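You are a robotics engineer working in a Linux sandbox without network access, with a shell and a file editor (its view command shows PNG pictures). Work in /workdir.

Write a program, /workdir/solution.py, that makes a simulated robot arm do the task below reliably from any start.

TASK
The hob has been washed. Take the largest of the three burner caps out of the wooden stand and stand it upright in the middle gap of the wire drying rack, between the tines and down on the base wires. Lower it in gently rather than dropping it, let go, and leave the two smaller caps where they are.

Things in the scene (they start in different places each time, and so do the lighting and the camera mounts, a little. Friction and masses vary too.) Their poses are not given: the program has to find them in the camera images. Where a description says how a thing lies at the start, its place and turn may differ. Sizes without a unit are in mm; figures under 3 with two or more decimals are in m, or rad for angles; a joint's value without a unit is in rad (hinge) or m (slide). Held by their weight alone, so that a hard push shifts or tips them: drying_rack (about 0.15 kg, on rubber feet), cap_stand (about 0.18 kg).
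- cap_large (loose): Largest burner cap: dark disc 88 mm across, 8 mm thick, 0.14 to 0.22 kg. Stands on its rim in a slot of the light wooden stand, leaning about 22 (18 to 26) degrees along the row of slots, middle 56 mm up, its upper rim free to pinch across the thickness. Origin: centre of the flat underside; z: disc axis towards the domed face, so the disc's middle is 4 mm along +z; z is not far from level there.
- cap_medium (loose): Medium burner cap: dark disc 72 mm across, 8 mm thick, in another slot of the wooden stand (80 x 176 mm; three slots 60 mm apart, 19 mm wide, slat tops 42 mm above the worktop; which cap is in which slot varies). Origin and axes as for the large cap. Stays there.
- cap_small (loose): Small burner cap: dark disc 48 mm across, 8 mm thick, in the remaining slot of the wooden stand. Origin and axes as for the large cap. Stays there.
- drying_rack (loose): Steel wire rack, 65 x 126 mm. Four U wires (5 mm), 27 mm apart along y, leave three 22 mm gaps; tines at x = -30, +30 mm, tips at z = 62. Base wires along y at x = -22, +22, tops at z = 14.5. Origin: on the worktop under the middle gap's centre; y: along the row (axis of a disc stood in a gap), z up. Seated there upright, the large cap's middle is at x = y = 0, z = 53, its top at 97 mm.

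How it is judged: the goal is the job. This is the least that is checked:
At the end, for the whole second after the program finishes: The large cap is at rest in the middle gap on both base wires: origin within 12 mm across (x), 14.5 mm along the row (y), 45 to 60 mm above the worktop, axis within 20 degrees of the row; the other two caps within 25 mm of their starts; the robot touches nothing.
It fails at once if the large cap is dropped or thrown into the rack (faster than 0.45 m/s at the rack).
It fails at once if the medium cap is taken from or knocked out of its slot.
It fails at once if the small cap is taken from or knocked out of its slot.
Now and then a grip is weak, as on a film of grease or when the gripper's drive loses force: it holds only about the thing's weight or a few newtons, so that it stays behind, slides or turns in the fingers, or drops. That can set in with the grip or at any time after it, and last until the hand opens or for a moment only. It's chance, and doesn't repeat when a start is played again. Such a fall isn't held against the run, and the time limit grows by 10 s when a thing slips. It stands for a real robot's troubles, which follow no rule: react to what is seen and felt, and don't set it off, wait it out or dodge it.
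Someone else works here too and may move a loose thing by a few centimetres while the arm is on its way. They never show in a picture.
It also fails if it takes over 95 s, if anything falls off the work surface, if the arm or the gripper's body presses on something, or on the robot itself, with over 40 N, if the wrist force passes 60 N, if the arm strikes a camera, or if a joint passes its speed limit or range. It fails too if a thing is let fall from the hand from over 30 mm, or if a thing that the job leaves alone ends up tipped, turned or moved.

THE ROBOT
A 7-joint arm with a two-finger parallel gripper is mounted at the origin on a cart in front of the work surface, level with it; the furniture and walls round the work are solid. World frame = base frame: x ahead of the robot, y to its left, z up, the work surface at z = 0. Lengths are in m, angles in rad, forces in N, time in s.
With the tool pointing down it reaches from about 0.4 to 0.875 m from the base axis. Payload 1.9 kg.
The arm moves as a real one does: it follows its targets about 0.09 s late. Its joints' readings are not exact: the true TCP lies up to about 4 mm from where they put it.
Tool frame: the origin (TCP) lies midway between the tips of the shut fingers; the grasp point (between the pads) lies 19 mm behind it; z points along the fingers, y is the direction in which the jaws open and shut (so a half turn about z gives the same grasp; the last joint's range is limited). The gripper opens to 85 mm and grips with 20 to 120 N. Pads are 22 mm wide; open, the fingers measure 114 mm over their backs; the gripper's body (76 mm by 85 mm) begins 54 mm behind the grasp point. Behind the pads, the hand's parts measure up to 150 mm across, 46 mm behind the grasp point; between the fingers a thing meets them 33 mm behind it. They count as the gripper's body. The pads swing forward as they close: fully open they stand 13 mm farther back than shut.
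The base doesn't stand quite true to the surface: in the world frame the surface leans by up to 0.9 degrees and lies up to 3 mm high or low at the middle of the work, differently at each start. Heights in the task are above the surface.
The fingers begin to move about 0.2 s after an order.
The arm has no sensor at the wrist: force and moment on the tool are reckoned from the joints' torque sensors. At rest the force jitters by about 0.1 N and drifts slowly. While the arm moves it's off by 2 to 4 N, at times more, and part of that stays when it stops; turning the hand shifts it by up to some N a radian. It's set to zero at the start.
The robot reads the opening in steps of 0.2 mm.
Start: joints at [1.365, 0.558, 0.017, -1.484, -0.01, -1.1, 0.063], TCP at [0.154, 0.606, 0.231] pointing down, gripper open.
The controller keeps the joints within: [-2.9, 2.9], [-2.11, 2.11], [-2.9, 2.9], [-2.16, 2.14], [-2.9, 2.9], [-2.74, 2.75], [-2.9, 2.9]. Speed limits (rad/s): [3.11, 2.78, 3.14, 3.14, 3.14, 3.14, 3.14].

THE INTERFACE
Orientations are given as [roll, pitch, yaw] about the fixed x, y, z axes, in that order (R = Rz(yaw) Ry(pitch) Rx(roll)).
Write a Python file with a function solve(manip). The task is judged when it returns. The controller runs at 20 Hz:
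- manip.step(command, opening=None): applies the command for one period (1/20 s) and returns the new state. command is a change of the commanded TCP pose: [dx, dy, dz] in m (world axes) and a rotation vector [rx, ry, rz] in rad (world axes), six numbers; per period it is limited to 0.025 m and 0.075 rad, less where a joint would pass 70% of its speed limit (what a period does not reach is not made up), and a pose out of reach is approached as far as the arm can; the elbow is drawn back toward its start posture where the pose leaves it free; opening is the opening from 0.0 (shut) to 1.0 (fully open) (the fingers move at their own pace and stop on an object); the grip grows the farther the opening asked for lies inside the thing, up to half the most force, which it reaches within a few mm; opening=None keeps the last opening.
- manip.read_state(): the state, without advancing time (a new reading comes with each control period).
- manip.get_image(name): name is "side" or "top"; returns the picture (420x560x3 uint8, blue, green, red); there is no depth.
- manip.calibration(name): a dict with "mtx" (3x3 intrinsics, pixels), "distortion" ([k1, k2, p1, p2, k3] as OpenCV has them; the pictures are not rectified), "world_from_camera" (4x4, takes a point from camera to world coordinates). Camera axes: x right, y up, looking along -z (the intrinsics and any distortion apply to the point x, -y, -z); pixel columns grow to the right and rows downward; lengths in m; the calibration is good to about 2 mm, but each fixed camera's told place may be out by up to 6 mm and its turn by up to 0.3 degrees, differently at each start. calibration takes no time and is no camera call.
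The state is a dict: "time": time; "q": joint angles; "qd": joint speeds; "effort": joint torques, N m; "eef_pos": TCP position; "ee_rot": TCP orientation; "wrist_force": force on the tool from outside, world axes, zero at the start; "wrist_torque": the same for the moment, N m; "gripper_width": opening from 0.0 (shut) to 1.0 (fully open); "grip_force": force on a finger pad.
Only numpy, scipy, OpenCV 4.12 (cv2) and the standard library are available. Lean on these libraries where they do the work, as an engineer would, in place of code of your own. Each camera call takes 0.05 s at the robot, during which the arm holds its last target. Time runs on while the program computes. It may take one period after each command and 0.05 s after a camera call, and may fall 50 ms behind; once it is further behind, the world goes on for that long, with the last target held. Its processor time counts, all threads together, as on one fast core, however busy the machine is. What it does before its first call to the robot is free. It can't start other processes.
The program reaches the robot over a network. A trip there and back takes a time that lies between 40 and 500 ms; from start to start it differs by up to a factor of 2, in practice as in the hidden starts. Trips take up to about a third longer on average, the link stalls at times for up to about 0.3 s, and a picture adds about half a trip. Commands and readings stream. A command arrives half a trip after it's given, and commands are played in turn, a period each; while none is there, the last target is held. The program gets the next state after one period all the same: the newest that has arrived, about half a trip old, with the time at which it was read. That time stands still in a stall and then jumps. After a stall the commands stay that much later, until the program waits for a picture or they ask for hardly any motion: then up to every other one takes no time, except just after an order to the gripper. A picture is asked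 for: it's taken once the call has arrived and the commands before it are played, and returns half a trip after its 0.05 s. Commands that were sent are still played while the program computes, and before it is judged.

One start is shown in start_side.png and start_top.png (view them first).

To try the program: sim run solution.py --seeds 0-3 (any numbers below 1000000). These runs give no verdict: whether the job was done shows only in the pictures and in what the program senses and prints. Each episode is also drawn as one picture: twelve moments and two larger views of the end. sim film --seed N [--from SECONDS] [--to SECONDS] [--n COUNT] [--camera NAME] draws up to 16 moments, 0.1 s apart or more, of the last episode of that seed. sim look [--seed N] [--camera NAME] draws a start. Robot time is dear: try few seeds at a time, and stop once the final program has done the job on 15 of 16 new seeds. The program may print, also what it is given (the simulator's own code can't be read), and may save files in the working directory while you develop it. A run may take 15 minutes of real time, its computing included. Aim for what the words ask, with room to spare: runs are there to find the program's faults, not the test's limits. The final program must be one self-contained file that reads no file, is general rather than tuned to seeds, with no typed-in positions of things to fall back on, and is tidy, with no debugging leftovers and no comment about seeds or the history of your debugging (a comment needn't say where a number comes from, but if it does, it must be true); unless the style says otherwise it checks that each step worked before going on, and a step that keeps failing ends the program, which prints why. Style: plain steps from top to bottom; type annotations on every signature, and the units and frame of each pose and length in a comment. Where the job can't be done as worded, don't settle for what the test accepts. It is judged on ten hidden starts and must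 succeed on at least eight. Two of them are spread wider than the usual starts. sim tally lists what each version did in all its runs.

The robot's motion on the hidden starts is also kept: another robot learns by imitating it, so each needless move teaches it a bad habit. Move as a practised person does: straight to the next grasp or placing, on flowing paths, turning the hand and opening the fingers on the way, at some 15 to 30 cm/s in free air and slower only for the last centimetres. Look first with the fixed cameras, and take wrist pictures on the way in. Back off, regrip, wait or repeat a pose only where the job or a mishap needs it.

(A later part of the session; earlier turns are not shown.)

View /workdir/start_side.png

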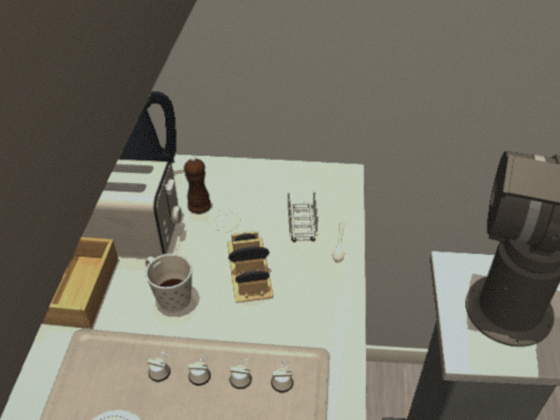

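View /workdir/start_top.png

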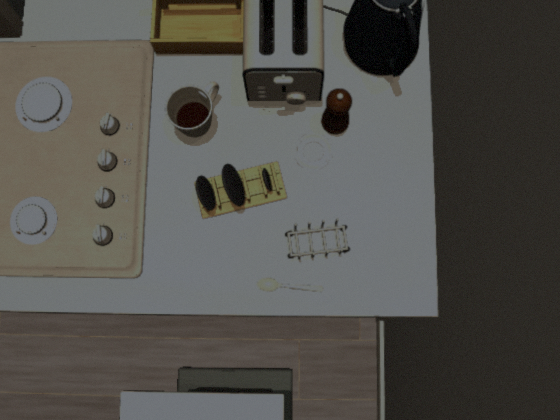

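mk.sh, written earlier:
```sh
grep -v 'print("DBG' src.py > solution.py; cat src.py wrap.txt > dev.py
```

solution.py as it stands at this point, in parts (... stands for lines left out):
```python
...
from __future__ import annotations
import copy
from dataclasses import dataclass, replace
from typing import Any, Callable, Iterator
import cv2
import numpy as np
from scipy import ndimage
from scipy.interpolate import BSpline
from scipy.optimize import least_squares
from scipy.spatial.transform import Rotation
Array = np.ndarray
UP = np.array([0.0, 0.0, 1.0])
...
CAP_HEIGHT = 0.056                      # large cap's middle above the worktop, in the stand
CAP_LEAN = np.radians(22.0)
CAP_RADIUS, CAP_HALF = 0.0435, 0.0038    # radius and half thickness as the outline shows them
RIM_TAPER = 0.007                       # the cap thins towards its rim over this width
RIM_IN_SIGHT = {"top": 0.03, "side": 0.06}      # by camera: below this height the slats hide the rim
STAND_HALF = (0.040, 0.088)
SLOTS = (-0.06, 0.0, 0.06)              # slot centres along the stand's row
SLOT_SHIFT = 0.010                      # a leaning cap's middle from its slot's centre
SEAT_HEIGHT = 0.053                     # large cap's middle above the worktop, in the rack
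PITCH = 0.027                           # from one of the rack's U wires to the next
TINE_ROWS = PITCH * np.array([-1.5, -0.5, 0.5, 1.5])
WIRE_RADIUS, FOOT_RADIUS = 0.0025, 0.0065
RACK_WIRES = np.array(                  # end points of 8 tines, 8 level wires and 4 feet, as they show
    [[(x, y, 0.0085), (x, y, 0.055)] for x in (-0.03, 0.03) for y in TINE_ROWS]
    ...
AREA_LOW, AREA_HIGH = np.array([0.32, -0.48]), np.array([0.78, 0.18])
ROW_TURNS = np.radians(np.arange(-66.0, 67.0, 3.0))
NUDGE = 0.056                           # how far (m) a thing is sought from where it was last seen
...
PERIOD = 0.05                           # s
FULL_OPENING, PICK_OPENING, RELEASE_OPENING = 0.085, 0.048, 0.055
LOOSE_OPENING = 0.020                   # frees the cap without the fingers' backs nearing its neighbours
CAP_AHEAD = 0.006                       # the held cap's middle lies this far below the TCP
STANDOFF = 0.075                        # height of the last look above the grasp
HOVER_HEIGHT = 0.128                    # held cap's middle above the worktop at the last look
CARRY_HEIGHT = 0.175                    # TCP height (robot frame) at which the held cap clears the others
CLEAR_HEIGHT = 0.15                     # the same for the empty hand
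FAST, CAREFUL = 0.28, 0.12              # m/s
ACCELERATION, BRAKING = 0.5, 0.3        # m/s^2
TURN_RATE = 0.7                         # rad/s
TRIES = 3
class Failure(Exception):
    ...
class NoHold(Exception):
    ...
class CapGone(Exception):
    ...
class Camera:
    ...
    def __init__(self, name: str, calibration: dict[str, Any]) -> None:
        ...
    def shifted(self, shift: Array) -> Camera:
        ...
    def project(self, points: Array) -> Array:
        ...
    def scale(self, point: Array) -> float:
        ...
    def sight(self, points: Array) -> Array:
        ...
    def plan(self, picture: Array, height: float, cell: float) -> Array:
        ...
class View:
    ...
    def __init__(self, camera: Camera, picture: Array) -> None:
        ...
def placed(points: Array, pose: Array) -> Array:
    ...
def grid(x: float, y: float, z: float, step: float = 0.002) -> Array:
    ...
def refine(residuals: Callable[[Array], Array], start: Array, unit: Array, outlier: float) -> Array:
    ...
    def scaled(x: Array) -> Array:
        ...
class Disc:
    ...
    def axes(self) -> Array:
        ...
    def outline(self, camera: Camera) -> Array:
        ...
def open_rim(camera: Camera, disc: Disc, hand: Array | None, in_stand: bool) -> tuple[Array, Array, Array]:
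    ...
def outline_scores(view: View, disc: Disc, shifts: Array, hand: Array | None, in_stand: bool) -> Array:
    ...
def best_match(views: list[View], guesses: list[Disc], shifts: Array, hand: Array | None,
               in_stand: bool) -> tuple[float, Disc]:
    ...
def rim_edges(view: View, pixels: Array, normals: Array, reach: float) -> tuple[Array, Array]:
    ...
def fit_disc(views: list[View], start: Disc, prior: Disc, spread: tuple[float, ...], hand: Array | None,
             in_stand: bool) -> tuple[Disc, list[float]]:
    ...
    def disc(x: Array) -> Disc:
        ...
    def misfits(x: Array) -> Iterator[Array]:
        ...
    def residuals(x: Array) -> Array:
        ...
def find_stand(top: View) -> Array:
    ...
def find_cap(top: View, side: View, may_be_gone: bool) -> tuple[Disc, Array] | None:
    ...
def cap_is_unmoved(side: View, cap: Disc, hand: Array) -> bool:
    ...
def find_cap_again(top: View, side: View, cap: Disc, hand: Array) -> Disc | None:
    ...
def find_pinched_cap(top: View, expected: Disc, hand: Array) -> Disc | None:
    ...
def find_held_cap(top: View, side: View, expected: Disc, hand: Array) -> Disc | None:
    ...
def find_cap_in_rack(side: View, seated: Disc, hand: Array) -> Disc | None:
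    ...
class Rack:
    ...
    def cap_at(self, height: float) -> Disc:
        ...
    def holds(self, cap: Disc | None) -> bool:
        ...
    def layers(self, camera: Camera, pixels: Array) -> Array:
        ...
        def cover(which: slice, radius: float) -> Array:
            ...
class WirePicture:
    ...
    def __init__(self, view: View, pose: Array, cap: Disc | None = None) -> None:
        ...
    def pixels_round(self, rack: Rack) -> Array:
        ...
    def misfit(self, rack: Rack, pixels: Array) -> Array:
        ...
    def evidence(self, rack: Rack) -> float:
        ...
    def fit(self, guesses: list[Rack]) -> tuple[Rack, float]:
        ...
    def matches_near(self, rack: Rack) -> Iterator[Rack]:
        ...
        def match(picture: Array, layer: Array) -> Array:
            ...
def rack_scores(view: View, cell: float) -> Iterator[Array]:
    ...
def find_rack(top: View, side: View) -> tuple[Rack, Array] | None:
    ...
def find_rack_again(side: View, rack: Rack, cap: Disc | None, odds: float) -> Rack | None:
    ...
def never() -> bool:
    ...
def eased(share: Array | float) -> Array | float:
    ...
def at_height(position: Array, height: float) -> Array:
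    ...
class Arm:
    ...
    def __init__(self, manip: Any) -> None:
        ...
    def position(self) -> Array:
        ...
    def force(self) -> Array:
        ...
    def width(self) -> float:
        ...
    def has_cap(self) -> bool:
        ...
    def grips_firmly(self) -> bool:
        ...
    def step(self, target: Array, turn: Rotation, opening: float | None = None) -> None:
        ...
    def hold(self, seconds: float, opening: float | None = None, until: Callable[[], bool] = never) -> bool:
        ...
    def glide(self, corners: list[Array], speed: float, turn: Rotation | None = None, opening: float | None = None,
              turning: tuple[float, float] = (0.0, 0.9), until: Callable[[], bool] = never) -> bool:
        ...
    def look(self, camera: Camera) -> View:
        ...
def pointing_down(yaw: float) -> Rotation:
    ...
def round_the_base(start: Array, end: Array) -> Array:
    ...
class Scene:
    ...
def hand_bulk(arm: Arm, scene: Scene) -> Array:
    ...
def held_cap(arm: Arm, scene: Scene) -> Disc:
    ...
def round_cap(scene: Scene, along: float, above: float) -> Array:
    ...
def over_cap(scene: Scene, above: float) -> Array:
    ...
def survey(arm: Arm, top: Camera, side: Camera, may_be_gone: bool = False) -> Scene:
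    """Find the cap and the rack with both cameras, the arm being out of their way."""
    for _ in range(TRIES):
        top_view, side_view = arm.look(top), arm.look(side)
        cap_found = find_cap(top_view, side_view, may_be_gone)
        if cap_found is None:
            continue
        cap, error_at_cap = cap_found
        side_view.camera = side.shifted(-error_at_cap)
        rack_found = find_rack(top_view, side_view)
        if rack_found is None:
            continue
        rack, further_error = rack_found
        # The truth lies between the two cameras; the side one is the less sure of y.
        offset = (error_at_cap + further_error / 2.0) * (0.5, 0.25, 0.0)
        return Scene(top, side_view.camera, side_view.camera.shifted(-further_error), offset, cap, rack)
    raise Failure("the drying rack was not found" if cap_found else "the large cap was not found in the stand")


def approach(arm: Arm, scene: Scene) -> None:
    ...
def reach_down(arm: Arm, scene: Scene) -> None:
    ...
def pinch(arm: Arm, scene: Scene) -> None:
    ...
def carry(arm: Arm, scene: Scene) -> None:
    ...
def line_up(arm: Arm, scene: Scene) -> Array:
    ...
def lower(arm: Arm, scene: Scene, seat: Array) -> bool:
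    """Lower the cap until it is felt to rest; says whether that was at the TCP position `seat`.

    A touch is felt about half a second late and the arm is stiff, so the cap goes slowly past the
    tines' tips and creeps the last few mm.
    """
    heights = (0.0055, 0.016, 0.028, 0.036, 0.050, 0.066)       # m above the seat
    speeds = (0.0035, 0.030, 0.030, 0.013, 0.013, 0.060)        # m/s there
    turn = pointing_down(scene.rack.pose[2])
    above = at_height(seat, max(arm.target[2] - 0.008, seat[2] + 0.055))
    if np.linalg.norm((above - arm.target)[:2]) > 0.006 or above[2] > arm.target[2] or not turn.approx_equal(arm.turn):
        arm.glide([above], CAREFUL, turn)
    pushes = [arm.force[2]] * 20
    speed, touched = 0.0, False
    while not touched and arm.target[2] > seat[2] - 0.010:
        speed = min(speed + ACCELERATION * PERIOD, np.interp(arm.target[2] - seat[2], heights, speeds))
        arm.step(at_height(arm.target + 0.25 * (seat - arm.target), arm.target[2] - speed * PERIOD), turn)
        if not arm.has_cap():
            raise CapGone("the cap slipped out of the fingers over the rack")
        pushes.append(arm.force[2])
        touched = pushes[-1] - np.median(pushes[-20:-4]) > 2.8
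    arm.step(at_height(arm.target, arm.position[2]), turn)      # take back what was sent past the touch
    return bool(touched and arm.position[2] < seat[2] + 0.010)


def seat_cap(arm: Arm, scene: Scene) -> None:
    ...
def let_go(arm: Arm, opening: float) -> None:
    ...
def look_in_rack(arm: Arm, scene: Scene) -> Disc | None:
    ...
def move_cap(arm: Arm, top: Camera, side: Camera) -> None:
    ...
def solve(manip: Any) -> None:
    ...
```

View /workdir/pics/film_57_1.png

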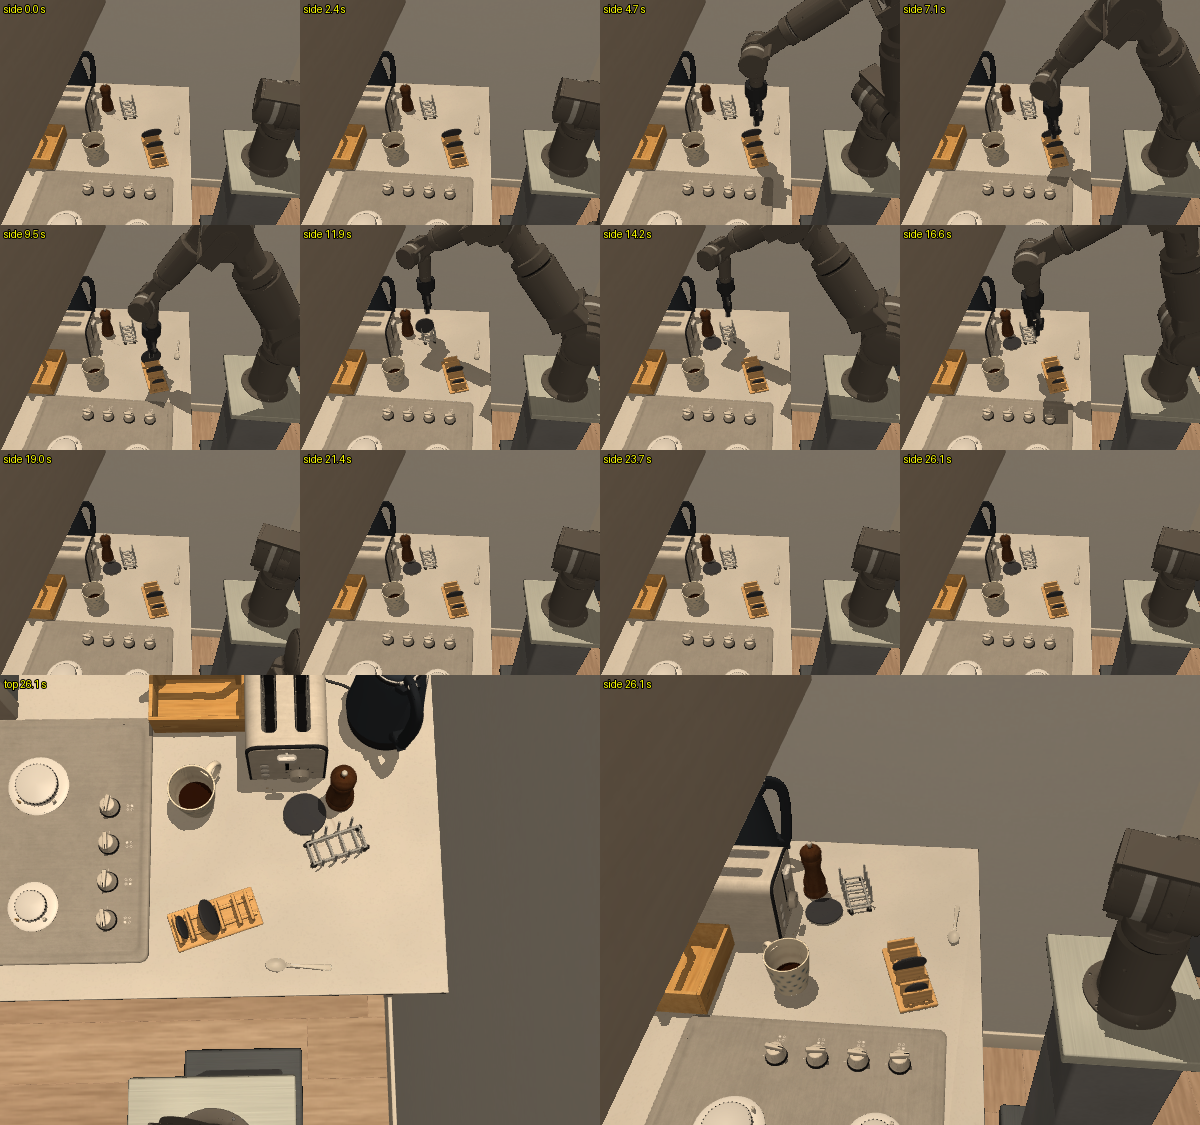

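```bash
cd /workdir; python3 - <<'E'
s=open('src.py').read()
def sub(a,b):
    global s
    assert s.count(a)==1,a
    s=s.replace(a,b)
sub("(0.0055, 0.016, 0.028, 0.036, 0.050, 0.066)","(0.0055, 0.016, 0.031, 0.038, 0.047, 0.066)")
sub("(0.0035, 0.030, 0.030, 0.013, 0.013, 0.060)","(0.0035, 0.030, 0.030, 0.008, 0.008, 0.060)")
sub('''    raise Failure("the drying rack was not found" if cap_found else "the large cap was not found in the stand")''','''    if cap_found:
        raise Failure("the drying rack was not found")
    raise Failure("the large cap has fallen where it cannot be pinched" if may_be_gone
                  else "the large cap was not found in the stand")''')
open('src.py','w').write(s)
E
sh mk.sh; cat src.py inj.txt wrap.txt > dev3.py; sim run dev3.py --seeds 5 | grep -v -e 'DBG rack \[' | cut -c1-200; sed -n '/^# =* moving the arm/,$p' solution.py; awk 'length>120' solution.py
```

```text
seed 5: ran (33.74 s, 1.68 s of it while the program computed)
  peaks (forces smoothed over 0.04 s; joint_speed as a share of its limit): {'wrist_N': 39.12, 'joint_speed': 0.27}
  printed:
    FAULT tine
    DBG find_cap 1.0 0.9705882352941176 [ 0.615 -0.073  0.056] [-29.574  21.21 ] [0.83  4.134 0.003] [1.88 1.32 1.17 0.89 0.81 0.8  0.71 0.67 0.48]
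    DBG unmoved 1.0 [-0.674  0.42  -0.001]
    DBG grip 0.007671896955503512 58.33739519119263 [ 4.518 -1.894 -0.39 ]
    DBG pinched 0.9375 [ 0.407 -1.777  0.   ]
    DBG held side 0.9454545454545454 [-2.695 -0.448  4.299]
    DBG held both 1.0 0.9464285714285714 [-2.94   2.12   6.206]
    DBG rack again 5.2330223590587694 5.165209070602832 [ 0.035 -0.785  0.778]
    DBG touch True [ 0.406  0.212 44.048] [ 0.     0.    37.738] [-0.7 -1.  -0.7 -0.5 -0.5 -0.2  1.2  3.2]
    DBG seated 1.0 [ 14.286 -38.299   0.01 ] [-0.747  1.93 ]
    The cap did not come to rest on the base wires; lining it up again.
    DBG held side 0.9821428571428571 [-3.717 -0.416  3.52 ]
    DBG held both 0.9230769230769231 0.9642857142857143 [-3.814  0.844  4.437]
    DBG rack again 5.31880298112594 5.329176007685745 [-0.134  0.362  0.797]
    DBG touch True [0.009 0.17  0.519] [ 0.     0.    -2.771] [-0.3 -0.2 -0.3 -0.5 -0.2 -0.4  0.6  2.3]
    DBG seated 0.8775510204081632 [ 0.172 -2.831  0.001] [-1.635  2.766]
    DBG rack again 3.29993161926072 3.2230348206005948 [-0.296 -1.551 -0.236]
    The large cap stands in the rack's middle gap.
    KEY 0.22654
    peak [ 0.396 -4.125 29.922] 19.6 min grip 58.29421877861023
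seed 5 drawn, picture: /workdir/pics/film_58_5.png
1 run
# ======================================================================== moving the arm

def never() -> bool:
    return False


def eased(share: Array | float) -> Array | float:
    """A share from 0 to 1, bent so as to start and end gently."""
    share = np.clip(share, 0.0, 1.0)
    return share * share * (3.0 - 2.0 * share)


def at_height(position: Array, height: float) -> Array:
    """The position (m) moved straight up or down to a height (m) in the same frame."""
    return np.array([position[0], position[1], height])


class Arm:
    """Streams targets to the arm; `target` (robot frame, m) and `turn` are the last TCP pose sent."""

    def __init__(self, manip: Any) -> None:
        self.manip = manip
        self.state = manip.read_state()
        self.target = self.position.copy()
        self.turn = Rotation.from_euler("xyz", self.state["ee_rot"])

    @property
    def position(self) -> Array:
        """The TCP as last read (robot frame, m)."""
        return np.asarray(self.state["eef_pos"], float)

    @property
    def force(self) -> Array:
        """The force on the tool as last read (robot frame, N)."""
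        return np.asarray(self.state["wrist_force"], float)

    @property
    def width(self) -> float:
        """The opening as last read (m)."""
        return float(self.state["gripper_width"]) * FULL_OPENING

    def has_cap(self) -> bool:
        """Whether something as thick as a cap is between the pads."""
        return 0.003 < self.width < 0.012

    def grips_firmly(self) -> bool:
        return self.has_cap() and self.state["grip_force"] > 30.0

    def step(self, target: Array, turn: Rotation, opening: float | None = None) -> None:
        """One period towards a TCP pose (robot frame, m), with an opening in m."""
        command = np.r_[target - self.target, (turn * self.turn.inv()).as_rotvec()]
        self.state = self.manip.step(command, None if opening is None else opening / FULL_OPENING)
        self.target, self.turn = target, turn

    def hold(self, seconds: float, opening: float | None = None, until: Callable[[], bool] = never) -> bool:
        """Keep still for the time, or until the condition is met; says whether it was."""
        for _ in range(round(seconds / PERIOD)):
            self.step(self.target, self.turn, opening)
            opening = None
            if until():
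                return True
        return False

    def glide(self, corners: list[Array], speed: float, turn: Rotation | None = None, opening: float | None = None,
              turning: tuple[float, float] = (0.0, 0.9), until: Callable[[], bool] = never) -> bool:
        """Follow a rounded path by the corners (robot frame, m) to the last, at up to `speed` (m/s).

        The hand turns between the `turning` shares of the way. Says whether `until` cut it short.
        """
        points = np.array([self.target, *corners])
        degree = min(2, len(corners))
        knots = np.r_[[0.0] * degree, np.linspace(0, 1, len(points) - degree + 1), [1.0] * degree]
        path = BSpline(knots, points, degree)(np.linspace(0, 1, 300))
        way = np.r_[0.0, np.cumsum(np.linalg.norm(np.diff(path, axis=0), axis=1) + 1e-9)]

        first = self.turn
        swing = ((first if turn is None else turn) * first.inv()).as_rotvec()
        turned = eased((way / way[-1] - turning[0]) / (turning[1] - turning[0]))

        halfway = (way[1:] + way[:-1]) / 2.0
        room = np.minimum(ACCELERATION * halfway, BRAKING * (way[-1] - halfway))
        spans = np.maximum(np.diff(way) / np.minimum(speed, np.sqrt(2.0 * room)),
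                           np.diff(turned) * np.linalg.norm(swing) / TURN_RATE)
        times = np.r_[0.0, np.cumsum(spans)]
        progress = np.interp(np.arange(-1, times[-1] / PERIOD + 3) * PERIOD, times, way)
        for along in ndimage.uniform_filter1d(progress, 5, mode="nearest"):     # smoothed against jerks
            target = np.array([np.interp(along, way, coordinate) for coordinate in path.T])
            self.step(target, Rotation.from_rotvec(np.interp(along, way, turned) * swing) * first, opening)
            opening = None
            if until():
                return True
        return False

    def look(self, camera: Camera) -> View:
        picture = self.manip.get_image(camera.name)
        self.state = self.manip.read_state()
        if np.max(np.abs(self.state["qd"])) < 0.005 and np.linalg.norm(self.position - self.target) > 0.005:
            self.target = self.position.copy()      # at rest short of the target: the controller has dropped the rest
        return View(camera, picture)


def pointing_down(yaw: float) -> Rotation:
    """The tool's orientation with the fingers down and the jaws along a row turned `yaw` (rad) from y."""
    return Rotation.from_euler("xz", [np.pi, yaw])


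def round_the_base(start: Array, end: Array) -> Array:
    """A corner (robot frame, m) that keeps a long move from passing too near the arm's base."""
    corner = (start + end) / 2.0
    corner[:2] *= max(1.0, 0.52 / np.linalg.norm(corner[:2]))
    return corner


# ======================================================================== the job

@dataclass
class Scene:
    """What is known of the scene."""
    top: Camera
    side_at_cap: Camera     # the side camera, shifted to agree with the top one where the cap stands
    side_at_rack: Camera    # and where the rack stands
    offset: Array           # robot frame minus scene frame (m)
    cap: Disc               # where the cap stands or last stood
    rack: Rack


def hand_bulk(arm: Arm, scene: Scene) -> Array:
    """The hand as spheres (x, y, z, radius; scene frame, m)."""
    finger = ((0.005, -0.010, 0.016), (0.008, -0.030, 0.018), (0.020, -0.055, 0.025), (0.028, -0.085, 0.030))
    spheres = np.array(     # tool frame, m
        [(0.0, side * (arm.width / 2.0 + y), z, radius) for side in (-1, 1) for y, z, radius in finger]
        + [(0.0, 0.0, -0.10, 0.046), (0.0, 0.0, -0.14, 0.050), (0.0, 0.0, -0.19, 0.048)])
    spheres[:, :3] = arm.turn.apply(spheres[:, :3]) + arm.position - scene.offset
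    return spheres


def held_cap(arm: Arm, scene: Scene) -> Disc:
    """Where the cap is if it sits in the hand as it was pinched."""
    return Disc(arm.position - CAP_AHEAD * UP - scene.offset, arm.turn.as_euler("xyz")[2], 0.0)


def round_cap(scene: Scene, along: float, above: float) -> Array:
    """A TCP position (robot frame, m) `along` the row from the cap's middle and `above` the pinch (m)."""
    cap = scene.cap
    return cap.middle + replace(cap, lean=0.0).axes() @ (0.0, along, CAP_AHEAD + above) + scene.offset


def over_cap(scene: Scene, above: float) -> Array:
    """The TCP position (robot frame, m), `above` the pinch (m), whose open jaws straddle the leaning top."""
    return round_cap(scene, 0.6 * CAP_RADIUS * np.sin(scene.cap.lean), above)


def survey(arm: Arm, top: Camera, side: Camera, may_be_gone: bool = False) -> Scene:
    """Find the cap and the rack with both cameras, the arm being out of their way."""
    for _ in range(TRIES):
        top_view, side_view = arm.look(top), arm.look(side)
        cap_found = find_cap(top_view, side_view, may_be_gone)
        if cap_found is None:
            continue
        cap, error_at_cap = cap_found
        side_view.camera = side.shifted(-error_at_cap)
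        rack_found = find_rack(top_view, side_view)
        if rack_found is None:
            continue
        rack, further_error = rack_found
        # The truth lies between the two cameras; the side one is the less sure of y.
        offset = (error_at_cap + further_error / 2.0) * (0.5, 0.25, 0.0)
        return Scene(top, side_view.camera, side_view.camera.shifted(-further_error), offset, cap, rack)
    if cap_found:
        raise Failure("the drying rack was not found")
    raise Failure("the large cap has fallen where it cannot be pinched" if may_be_gone
                  else "the large cap was not found in the stand")


def approach(arm: Arm, scene: Scene) -> None:
    """Go to just above the cap, turning the hand and setting the fingers on the way."""
    corners = [over_cap(scene, STANDOFF)]
    if np.linalg.norm(corners[0] - arm.target) > 0.3:
        entry = over_cap(scene, STANDOFF + 0.07)
        corners = [round_the_base(arm.target, entry), entry, *corners]
    arm.glide(corners, FAST, pointing_down(scene.cap.yaw), PICK_OPENING)


def reach_down(arm: Arm, scene: Scene) -> None:
    """Check that the cap is still there, follow it if it has been moved, and put the fingers round it."""
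    side, hand = arm.look(scene.side_at_cap), hand_bulk(arm, scene)
    if not cap_is_unmoved(side, scene.cap, hand):
        cap = find_cap_again(arm.look(scene.top), side, scene.cap, hand)
        if cap is None:
            raise CapGone("the cap is not where it stood")
        scene.cap = cap
    free = arm.force
    corners = [over_cap(scene, above) for above in (STANDOFF - 0.005, 0.055, 0.0)]
    if arm.glide(corners, CAREFUL, pointing_down(scene.cap.yaw), turning=(0.0, 0.4),
                 until=lambda: np.linalg.norm(arm.force - free) > 10.0):
        arm.step(arm.position, arm.turn)
        raise NoHold("the fingers met something on the way to the cap")


def pinch(arm: Arm, scene: Scene) -> None:
    """Close on the cap while nudging it upright, in which it has some mm of play in its slot.

    The last mm are closed slowly: a jolt to the stand would tip the small cap to its other side.
    """
    start = arm.target
    in_slot = round_cap(scene, -SLOT_SHIFT * np.clip(scene.cap.lean / CAP_LEAN, -1.0, 1.0), 0.0)
    times, openings = (0.0, 0.8, 1.1, 2.0), (PICK_OPENING, LOOSE_OPENING, 0.014, 0.006)     # s, m
    for begin in [times[0]] + [times[1]] * (TRIES - 1):
        for now in np.arange(begin, times[-1], PERIOD) + PERIOD:
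            arm.step(start + eased(now / times[1]) * (in_slot - start), arm.turn, np.interp(now, times, openings))
        arm.hold(0.1, opening=0.0)
        view = arm.look(scene.top)
        if arm.grips_firmly() or arm.hold(0.4, until=arm.grips_firmly):
            break
        if not arm.has_cap():
            raise NoHold("the fingers missed the cap")
        print("The grip is weak; gripping again.")
        arm.hold(1.5, LOOSE_OPENING, until=lambda: not arm.has_cap())
    else:
        raise Failure("the gripper gets no firm hold of the cap")
    expected = held_cap(arm, scene)
    seen = find_pinched_cap(view, expected, hand_bulk(arm, scene))
    if seen is not None:        # the cap marks where the pads are in the scene frame
        scene.offset = scene.offset + expected.middle - seen.middle


def carry(arm: Arm, scene: Scene) -> None:
    """Draw the cap out of its slot and bring it over the rack, turning it to the rack's row on the way."""
    goal = scene.rack.cap_at(HOVER_HEIGHT)
    hover = goal.middle + CAP_AHEAD * UP + scene.offset
    corners = [arm.target + 0.03 * UP, at_height(arm.target, CARRY_HEIGHT), at_height(hover, CARRY_HEIGHT), hover]
    if arm.glide(corners, FAST, pointing_down(goal.yaw), turning=(0.15, 0.95), until=lambda: not arm.has_cap()):
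        if np.linalg.norm((arm.position - hover)[:2]) < 0.05:
            raise CapGone("the cap slipped out of the fingers over the rack")
        raise NoHold("the cap slipped out of the fingers")


def line_up(arm: Arm, scene: Scene) -> Array:
    """Look at the held cap and the rack; gives the TCP position (robot frame, m) that seats the cap."""
    arm.hold(0.2)       # the arm swings a little past a stop
    for _ in range(TRIES):
        top, earlier = arm.look(scene.top), arm.position
        side = arm.look(scene.side_at_rack)
        if not arm.has_cap():
            raise CapGone("the cap slipped out of the fingers over the rack")
        top.camera = top.camera.shifted(arm.position - earlier)     # as if both were taken at once
        cap = find_held_cap(top, side, held_cap(arm, scene), hand_bulk(arm, scene))
        rack = find_rack_again(side, scene.rack, cap, 1.03) if cap else None
        if cap and rack:
            scene.rack = rack
            goal = rack.cap_at(SEAT_HEIGHT)
            lever = cap.middle + scene.offset - arm.position        # from the TCP to the cap's middle
            return goal.middle + scene.offset - (pointing_down(goal.yaw) * arm.turn.inv()).apply(lever)
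    raise Failure("the rack was not found again" if cap else "the cap was not seen in the hand")


def lower(arm: Arm, scene: Scene, seat: Array) -> bool:
    """Lower the cap until it is felt to rest; says whether that was at the TCP position `seat`.

    A touch is felt about half a second late and the arm is stiff, so the cap goes slowly past the
    tines' tips and creeps the last few mm.
    """
    heights = (0.0055, 0.016, 0.031, 0.038, 0.047, 0.066)       # m above the seat
    speeds = (0.0035, 0.030, 0.030, 0.008, 0.008, 0.060)        # m/s there
    turn = pointing_down(scene.rack.pose[2])
    above = at_height(seat, max(arm.target[2] - 0.008, seat[2] + 0.055))
    if np.linalg.norm((above - arm.target)[:2]) > 0.006 or above[2] > arm.target[2] or not turn.approx_equal(arm.turn):
        arm.glide([above], CAREFUL, turn)
    pushes = [arm.force[2]] * 20
    speed, touched = 0.0, False
    while not touched and arm.target[2] > seat[2] - 0.010:
        speed = min(speed + ACCELERATION * PERIOD, np.interp(arm.target[2] - seat[2], heights, speeds))
        arm.step(at_height(arm.target + 0.25 * (seat - arm.target), arm.target[2] - speed * PERIOD), turn)
        if not arm.has_cap():
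            raise CapGone("the cap slipped out of the fingers over the rack")
        pushes.append(arm.force[2])
        touched = pushes[-1] - np.median(pushes[-20:-4]) > 2.8
    arm.step(at_height(arm.target, arm.position[2]), turn)      # take back what was sent past the touch
    return bool(touched and arm.position[2] < seat[2] + 0.010)


def seat_cap(arm: Arm, scene: Scene) -> None:
    """From above the rack, bring the cap down on the base wires of the middle gap."""
    hover_height = arm.target[2]
    for _ in range(TRIES):
        if lower(arm, scene, line_up(arm, scene)):
            return
        side = arm.look(scene.side_at_rack)     # a cap that slides in the fingers seats at another height
        if scene.rack.holds(find_cap_in_rack(side, scene.rack.cap_at(SEAT_HEIGHT), hand_bulk(arm, scene))):
            return
        print("The cap did not come to rest on the base wires; lining it up again.")
        arm.glide([at_height(arm.target, hover_height)], CAREFUL)
    raise Failure("the cap would not go down into the middle gap")


def let_go(arm: Arm, opening: float) -> None:
    """Open the fingers to at least `opening` (m) and, if they are down among the things, lift them clear."""
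    if not arm.hold(2.0, max(opening, arm.width), until=lambda: arm.width > 0.012):
        raise Failure("the fingers did not open")
    if arm.target[2] < CLEAR_HEIGHT - 0.02:
        arm.glide([at_height(arm.target, CLEAR_HEIGHT)], FAST)


def look_in_rack(arm: Arm, scene: Scene) -> Disc | None:
    """The cap, if it stands in the rack; the rack's pose is brought up to date."""
    side, hand = arm.look(scene.side_at_rack), hand_bulk(arm, scene)
    cap = find_cap_in_rack(side, scene.rack.cap_at(SEAT_HEIGHT), hand)
    scene.rack = find_rack_again(side, scene.rack, cap, 1.4) or scene.rack
    return cap


def move_cap(arm: Arm, top: Camera, side: Camera) -> None:
    """The whole job, taken up again from wherever the cap stands if it gets away."""
    home, home_turn = arm.target, arm.turn      # the start pose (robot frame, m) is out of the cameras' way
    scene = survey(arm, top, side)
    for _ in range(TRIES + 1):
        try:
            approach(arm, scene)
            reach_down(arm, scene)
            pinch(arm, scene)
            carry(arm, scene)
            seat_cap(arm, scene)
        except NoHold as mishap:
            print(f"Going back for the cap: {mishap}.")
            let_go(arm, LOOSE_OPENING)
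            continue
        except CapGone as mishap:
            print(f"Looking for the cap: {mishap}.")
        let_go(arm, RELEASE_OPENING)
        cap = look_in_rack(arm, scene)
        if cap is None:
            print("The cap does not show in the rack; stepping aside for a clear view.")
            lifted = at_height(arm.target, home[2])
            arm.glide([lifted, round_the_base(lifted, home), home], FAST, home_turn)
            cap = look_in_rack(arm, scene)
        if scene.rack.holds(cap):
            return
        if cap is None:
            scene = survey(arm, top, side, may_be_gone=True)
        else:
            print("The cap stands in the wrong gap; taking it out again.")
            scene.cap, scene.side_at_cap = cap, scene.side_at_rack
    raise Failure("the cap kept getting away")


def solve(manip: Any) -> None:
    cv2.setNumThreads(1)
    top, side = (Camera(name, manip.calibration(name)) for name in ("top", "side"))
    try:
        move_cap(Arm(manip), top, side)
        print("The large cap stands in the rack's middle gap.")
    except Failure as failure:
        print(f"Stopped: {failure}.")
```

```bash
cd /workdir; python3 - <<'E'
s=open('src.py').read()
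def sub(a,b):
    global s
    assert s.count(a)==1,a
    s=s.replace(a,b)
sub("    speeds = (0.0035, 0.030, 0.030, 0.008, 0.008, 0.060)        # m/s there","    speeds = np.array([0.0035, 0.030, 0.030, 0.008, 0.008, 0.060])      # m/s there")
sub("    heights = (0.0055, 0.016, 0.031, 0.038, 0.047, 0.066)       # m above the seat","    heights = np.array([0.0055, 0.016, 0.031, 0.038, 0.047, 0.066])     # m above the seat")
sub("        pushes.append(arm.force[2])\n","""        if not arm.grips_firmly():      # the cap may have slid down, and so touch sooner
            speeds = np.minimum(speeds, 0.008)
        pushes.append(arm.force[2])
""")
sub('"the large cap has fallen where it cannot be pinched" if','"the large cap stands neither in the stand nor in the rack" if')
open('src.py','w').write(s)
E
sh mk.sh; grep -c DBG solution.py; sim run solution.py --seeds 100-107 | grep -v drawn
cat > ends.py <<'E'
import cv2,glob,numpy as np,sys
t=[]
for s in range(int(sys.argv[1]),int(sys.argv[2])+1):
    im=cv2.imread(sorted(glob.glob('pics/film_*_%d.png'%s))[-1])
    a=np.hstack([cv2.resize(im[75:185,85:205],(262,240),interpolation=cv2.INTER_CUBIC),im[825:1065,770:1010],im[770:1010,150:470]]); a=cv2.resize(a,None,fx=1.2,fy=1.2,interpolation=cv2.INTER_CUBIC); cv2.putText(a,str(s),(5,22),0,.7,(0,0,255),2); t.append(a)
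cv2.imwrite('z.png',np.vstack([np.hstack(t[i:i+2]) for i in range(0,len(t),2)]))
E
python3 ends.py 100 107
```

View /workdir/z.png

```text
0
seed 100: ran (24.49 s, 1.29 s of it while the program computed)
  peaks (forces smoothed over 0.04 s; joint_speed as a share of its limit): {'wrist_N': 18.63, 'joint_speed': 0.29}
  printed:
    The large cap stands in the rack's middle gap.
seed 101: ran (26.49 s, 1.41 s of it while the program computed)
  peaks (forces smoothed over 0.04 s; joint_speed as a share of its limit): {'wrist_N': 23.02, 'joint_speed': 0.3}
  printed:
    The large cap stands in the rack's middle gap.
seed 102: ran (24.92 s, 1.32 s of it while the program computed)
  peaks (forces smoothed over 0.04 s; joint_speed as a share of its limit): {'wrist_N': 19.98, 'joint_speed': 0.22}; upsets: ['drying_rack was moved 26 mm at 4.7 s']
  printed:
    The large cap stands in the rack's middle gap.
seed 103: ran (26.74 s, 1.21 s of it while the program computed)
  peaks (forces smoothed over 0.04 s; joint_speed as a share of its limit): {'wrist_N': 26.0, 'joint_speed': 0.31}; upsets: ['drying_rack was moved 18 mm at 5.8 s']
  printed:
    The large cap stands in the rack's middle gap.
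seed 104: ran (25.05 s, 1.29 s of it while the program computed)
  peaks (forces smoothed over 0.04 s; joint_speed as a share of its limit): {'wrist_N': 28.77, 'joint_speed': 0.3}
  printed:
    The large cap stands in the rack's middle gap.
seed 105: ran (26.76 s, 1.1 s of it while the program computed)
  peaks (forces smoothed over 0.04 s; joint_speed as a share of its limit): {'wrist_N': 28.8, 'joint_speed': 0.2}; upsets: ['drying_rack was moved 29 mm at 5.8 s']
  printed:
    The large cap stands in the rack's middle gap.
seed 106: ran (25.42 s, 0.93 s of it while the program computed)
  peaks (forces smoothed over 0.04 s; joint_speed as a share of its limit): {'wrist_N': 21.87, 'joint_speed': 0.32}
  printed:
    The large cap stands in the rack's middle gap.
seed 107: ran (25.96 s, 1.34 s of it while the program computed)
  peaks (forces smoothed over 0.04 s; joint_speed as a share of its limit): {'wrist_N': 33.02, 'joint_speed': 0.2}
  printed:
    The large cap stands in the rack's middle gap.
8 run
```

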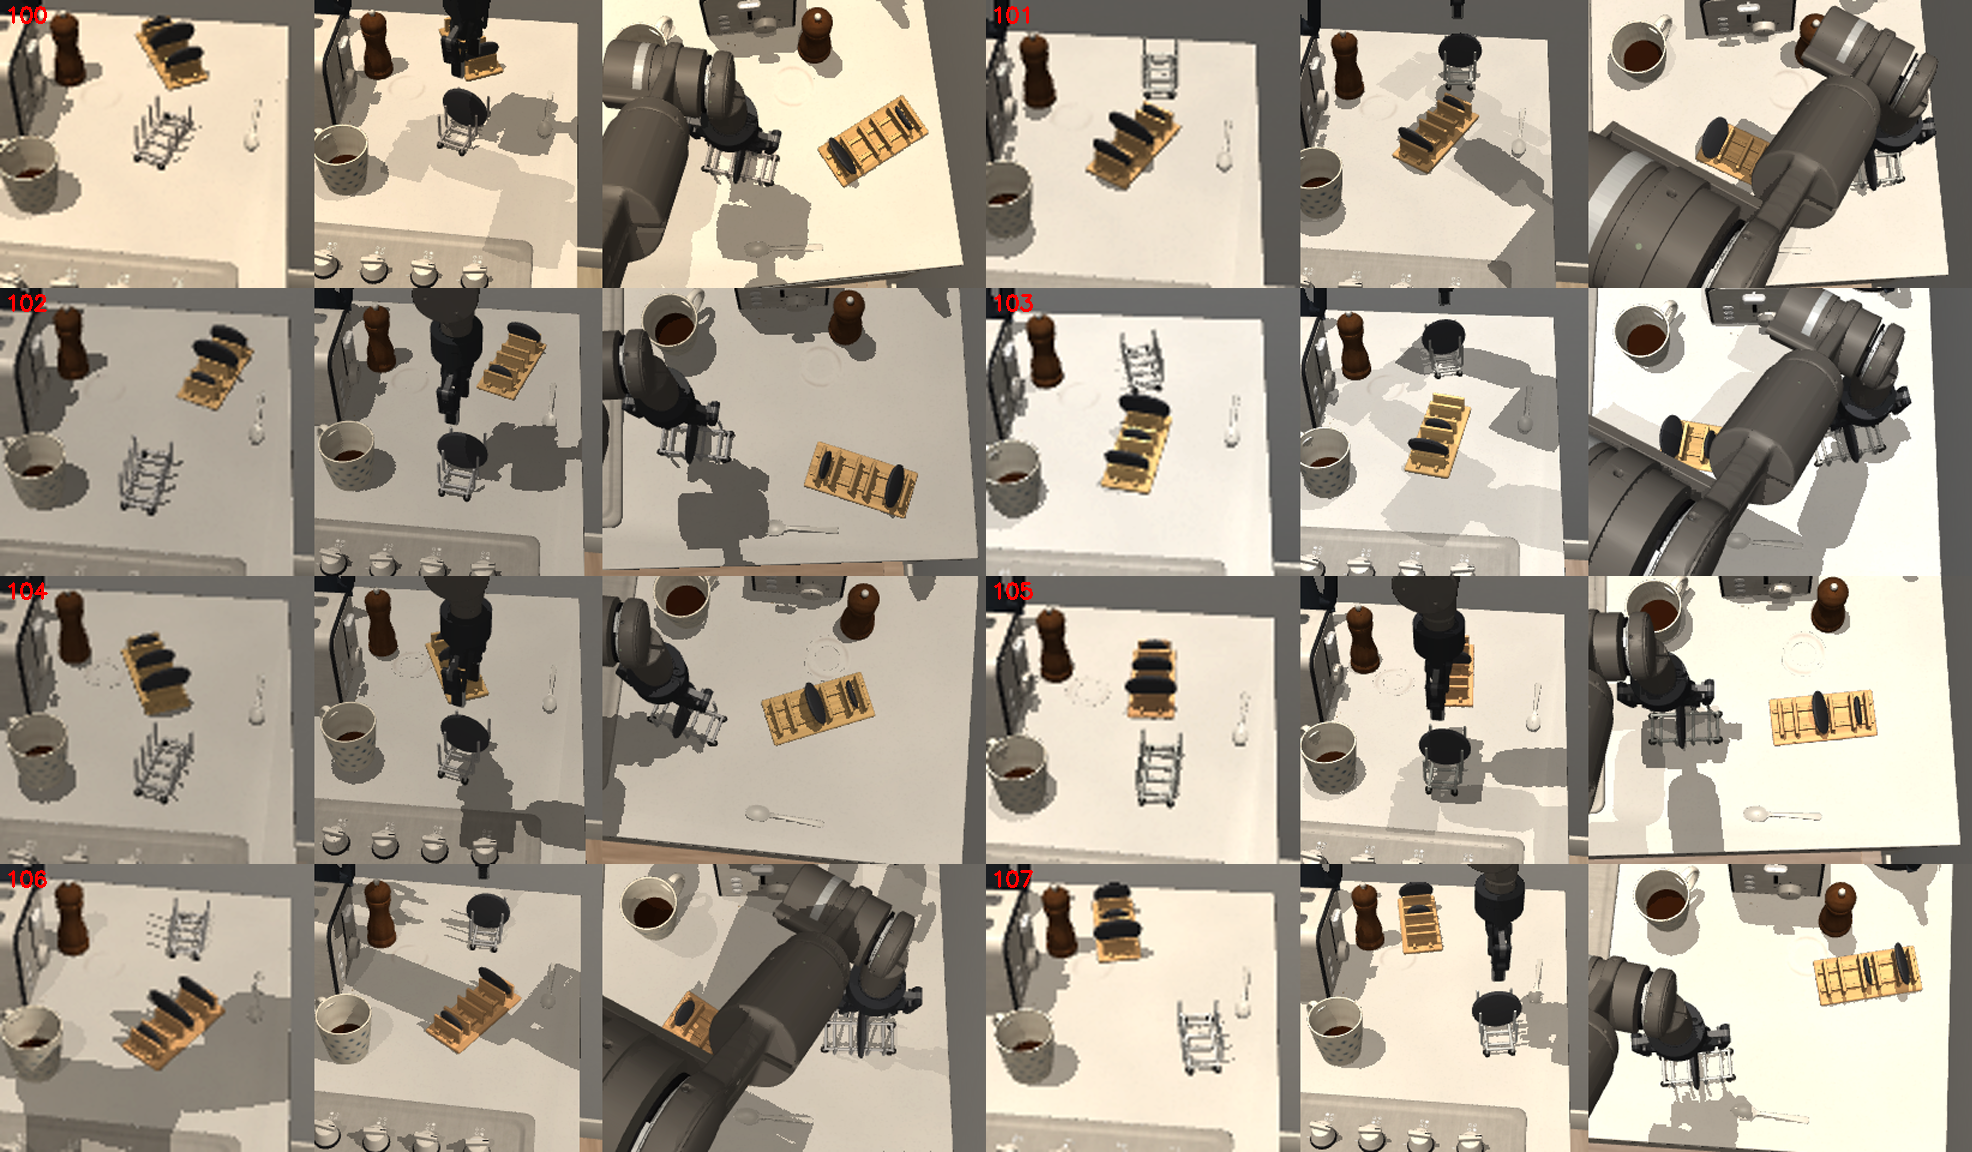

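```bash
cd /workdir; sim run solution.py --seeds 108-115 | grep -v drawn; python3 ends.py 108 115
```

View /workdir/z.png

```text
seed 108: ran (31.64 s, 1.21 s of it while the program computed)
  peaks (forces smoothed over 0.04 s; joint_speed as a share of its limit): {'wrist_N': 24.41, 'joint_speed': 0.22}; upsets: ['drying_rack was moved 27 mm at 4.8 s']
  printed:
    The grip is weak; gripping again.
    The grip is weak; gripping again.
    The large cap stands in the rack's middle gap.
seed 109: ran (24.29 s, 1.07 s of it while the program computed)
  peaks (forces smoothed over 0.04 s; joint_speed as a share of its limit): {'wrist_N': 17.17, 'joint_speed': 0.21}
  printed:
    The large cap stands in the rack's middle gap.
seed 110: ran (24.23 s, 0.94 s of it while the program computed)
  peaks (forces smoothed over 0.04 s; joint_speed as a share of its limit): {'wrist_N': 18.06, 'joint_speed': 0.18}
  printed:
    The large cap stands in the rack's middle gap.
seed 111: ran (26.7 s, 1.09 s of it while the program computed)
  peaks (forces smoothed over 0.04 s; joint_speed as a share of its limit): {'wrist_N': 34.52, 'joint_speed': 0.25}
  printed:
    The large cap stands in the rack's middle gap.
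seed 112: ran (27.13 s, 1.15 s of it while the program computed)
  peaks (forces smoothed over 0.04 s; joint_speed as a share of its limit): {'wrist_N': 31.75, 'joint_speed': 0.26}
  printed:
    The large cap stands in the rack's middle gap.
seed 113: ran (25.47 s, 1.39 s of it while the program computed)
  peaks (forces smoothed over 0.04 s; joint_speed as a share of its limit): {'wrist_N': 29.8, 'joint_speed': 0.19}
  printed:
    The large cap stands in the rack's middle gap.
seed 114: ran (23.63 s, 0.96 s of it while the program computed)
  peaks (forces smoothed over 0.04 s; joint_speed as a share of its limit): {'wrist_N': 17.41, 'joint_speed': 0.24}
  printed:
    The large cap stands in the rack's middle gap.
seed 115: ran (27.38 s, 1.48 s of it while the program computed)
  peaks (forces smoothed over 0.04 s; joint_speed as a share of its limit): {'wrist_N': 35.31, 'joint_speed': 0.31}
  printed:
    The large cap stands in the rack's middle gap.
8 run
```

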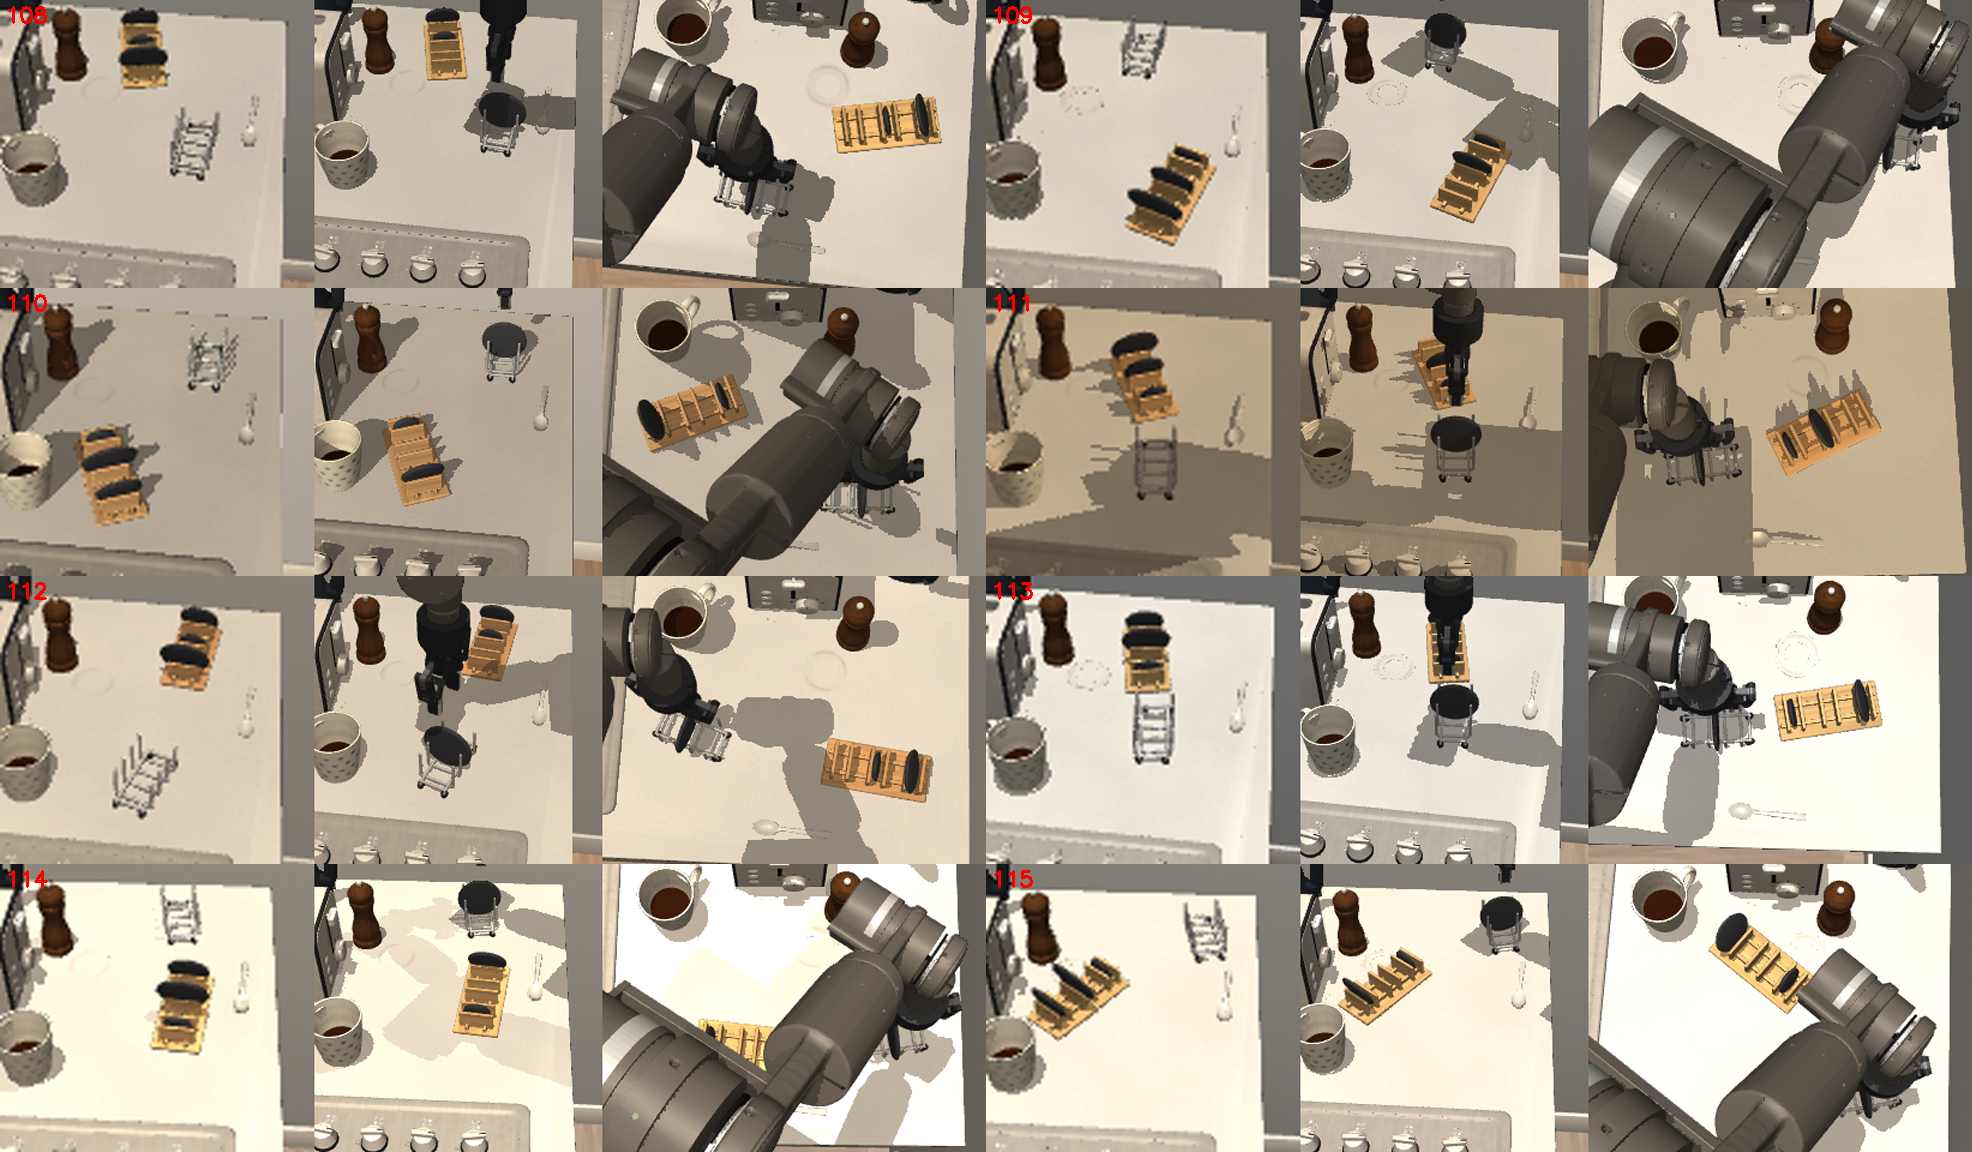

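```bash
cd /workdir; sim tally | tail -25; python3 - <<'E'
import ast,re
s=open('solution.py').read(); t=ast.parse(s)
for f in ast.walk(t):
    if isinstance(f,ast.FunctionDef):
        if f.returns is None or any(a.annotation is None and a.arg!='self' for a in f.args.args): print('unannotated',f.name)
        if len(re.findall(r'\b%s\b'%f.name,s))<2: print('unused',f.name)
print([n for n in set(re.findall(r'\b[A-Z][A-Z_]{2,}\b',s)) if len(re.findall(r'\b%s\b'%n,s))<2], re.findall(r'(?i)seed|dbg|open\(|pickle',s), len(s.splitlines()))
E
mkdir -p dev; for f in *.py *.txt *.pkl *.sh z*.png m_*.png data; do [ "$f" != solution.py ] && mv "$f" dev/; done; rm -rf __pycache__; ls
```

```text
version 1, grab.py: 2 runs, on seeds 0-1; peak wrist force 0 N, highest fall 0 mm, largest shift of a thing to be left alone 0 mm
version 2, grab.py: 14 runs, on seeds 2-15; peak wrist force 0 N, highest fall 0 mm, largest shift of a thing to be left alone 0 mm
version 3, ex.py: 3 runs, on seeds 0-2; peak wrist force 62 N, highest fall 0 mm, largest shift of a thing to be left alone 6 mm
version 4, ex2.py: 1 runs, on seeds 3; peak wrist force 2 N, highest fall 0 mm, largest shift of a thing to be left alone 20 mm
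version 5, dev.py: 6 runs, on seeds 0-5; peak wrist force 35 N, highest fall 0 mm, largest shift of a thing to be left alone 49 mm
version 6, dev.py: 8 runs, on seeds 6-13; peak wrist force 34 N, highest fall 0 mm, largest shift of a thing to be left alone 51 mm
version 7, dev2.py: 8 runs, on seeds 3,8,16-21; peak wrist force 26 N, highest fall 0 mm, largest shift of a thing to be left alone 20 mm
version 8, dev2.py: 6 runs, on seeds 3,8,16-17,19-20; peak wrist force 25 N, highest fall 0 mm, largest shift of a thing to be left alone 5 mm
version 9, dev3.py: 6 runs, on seeds 0-1,4-7; peak wrist force 60 N, highest fall 10 mm, largest shift of a thing to be left alone 4 mm
version 10, dev3.py: 3 runs, on seeds 0-1,5; peak wrist force 61 N, highest fall 61 mm, largest shift of a thing to be left alone 0 mm
version 11, dev3.py: 1 runs, on seeds 5; peak wrist force 39 N, highest fall 0 mm, largest shift of a thing to be left alone 0 mm
version 12, solution.py as it stands: 16 runs, on seeds 100-115; peak wrist force 35 N, highest fall 0 mm, largest shift of a thing to be left alone 6 mm
['MORPH_OPEN'] [] 891
dev
pics
solution.py
start_side.png
start_top.png
```

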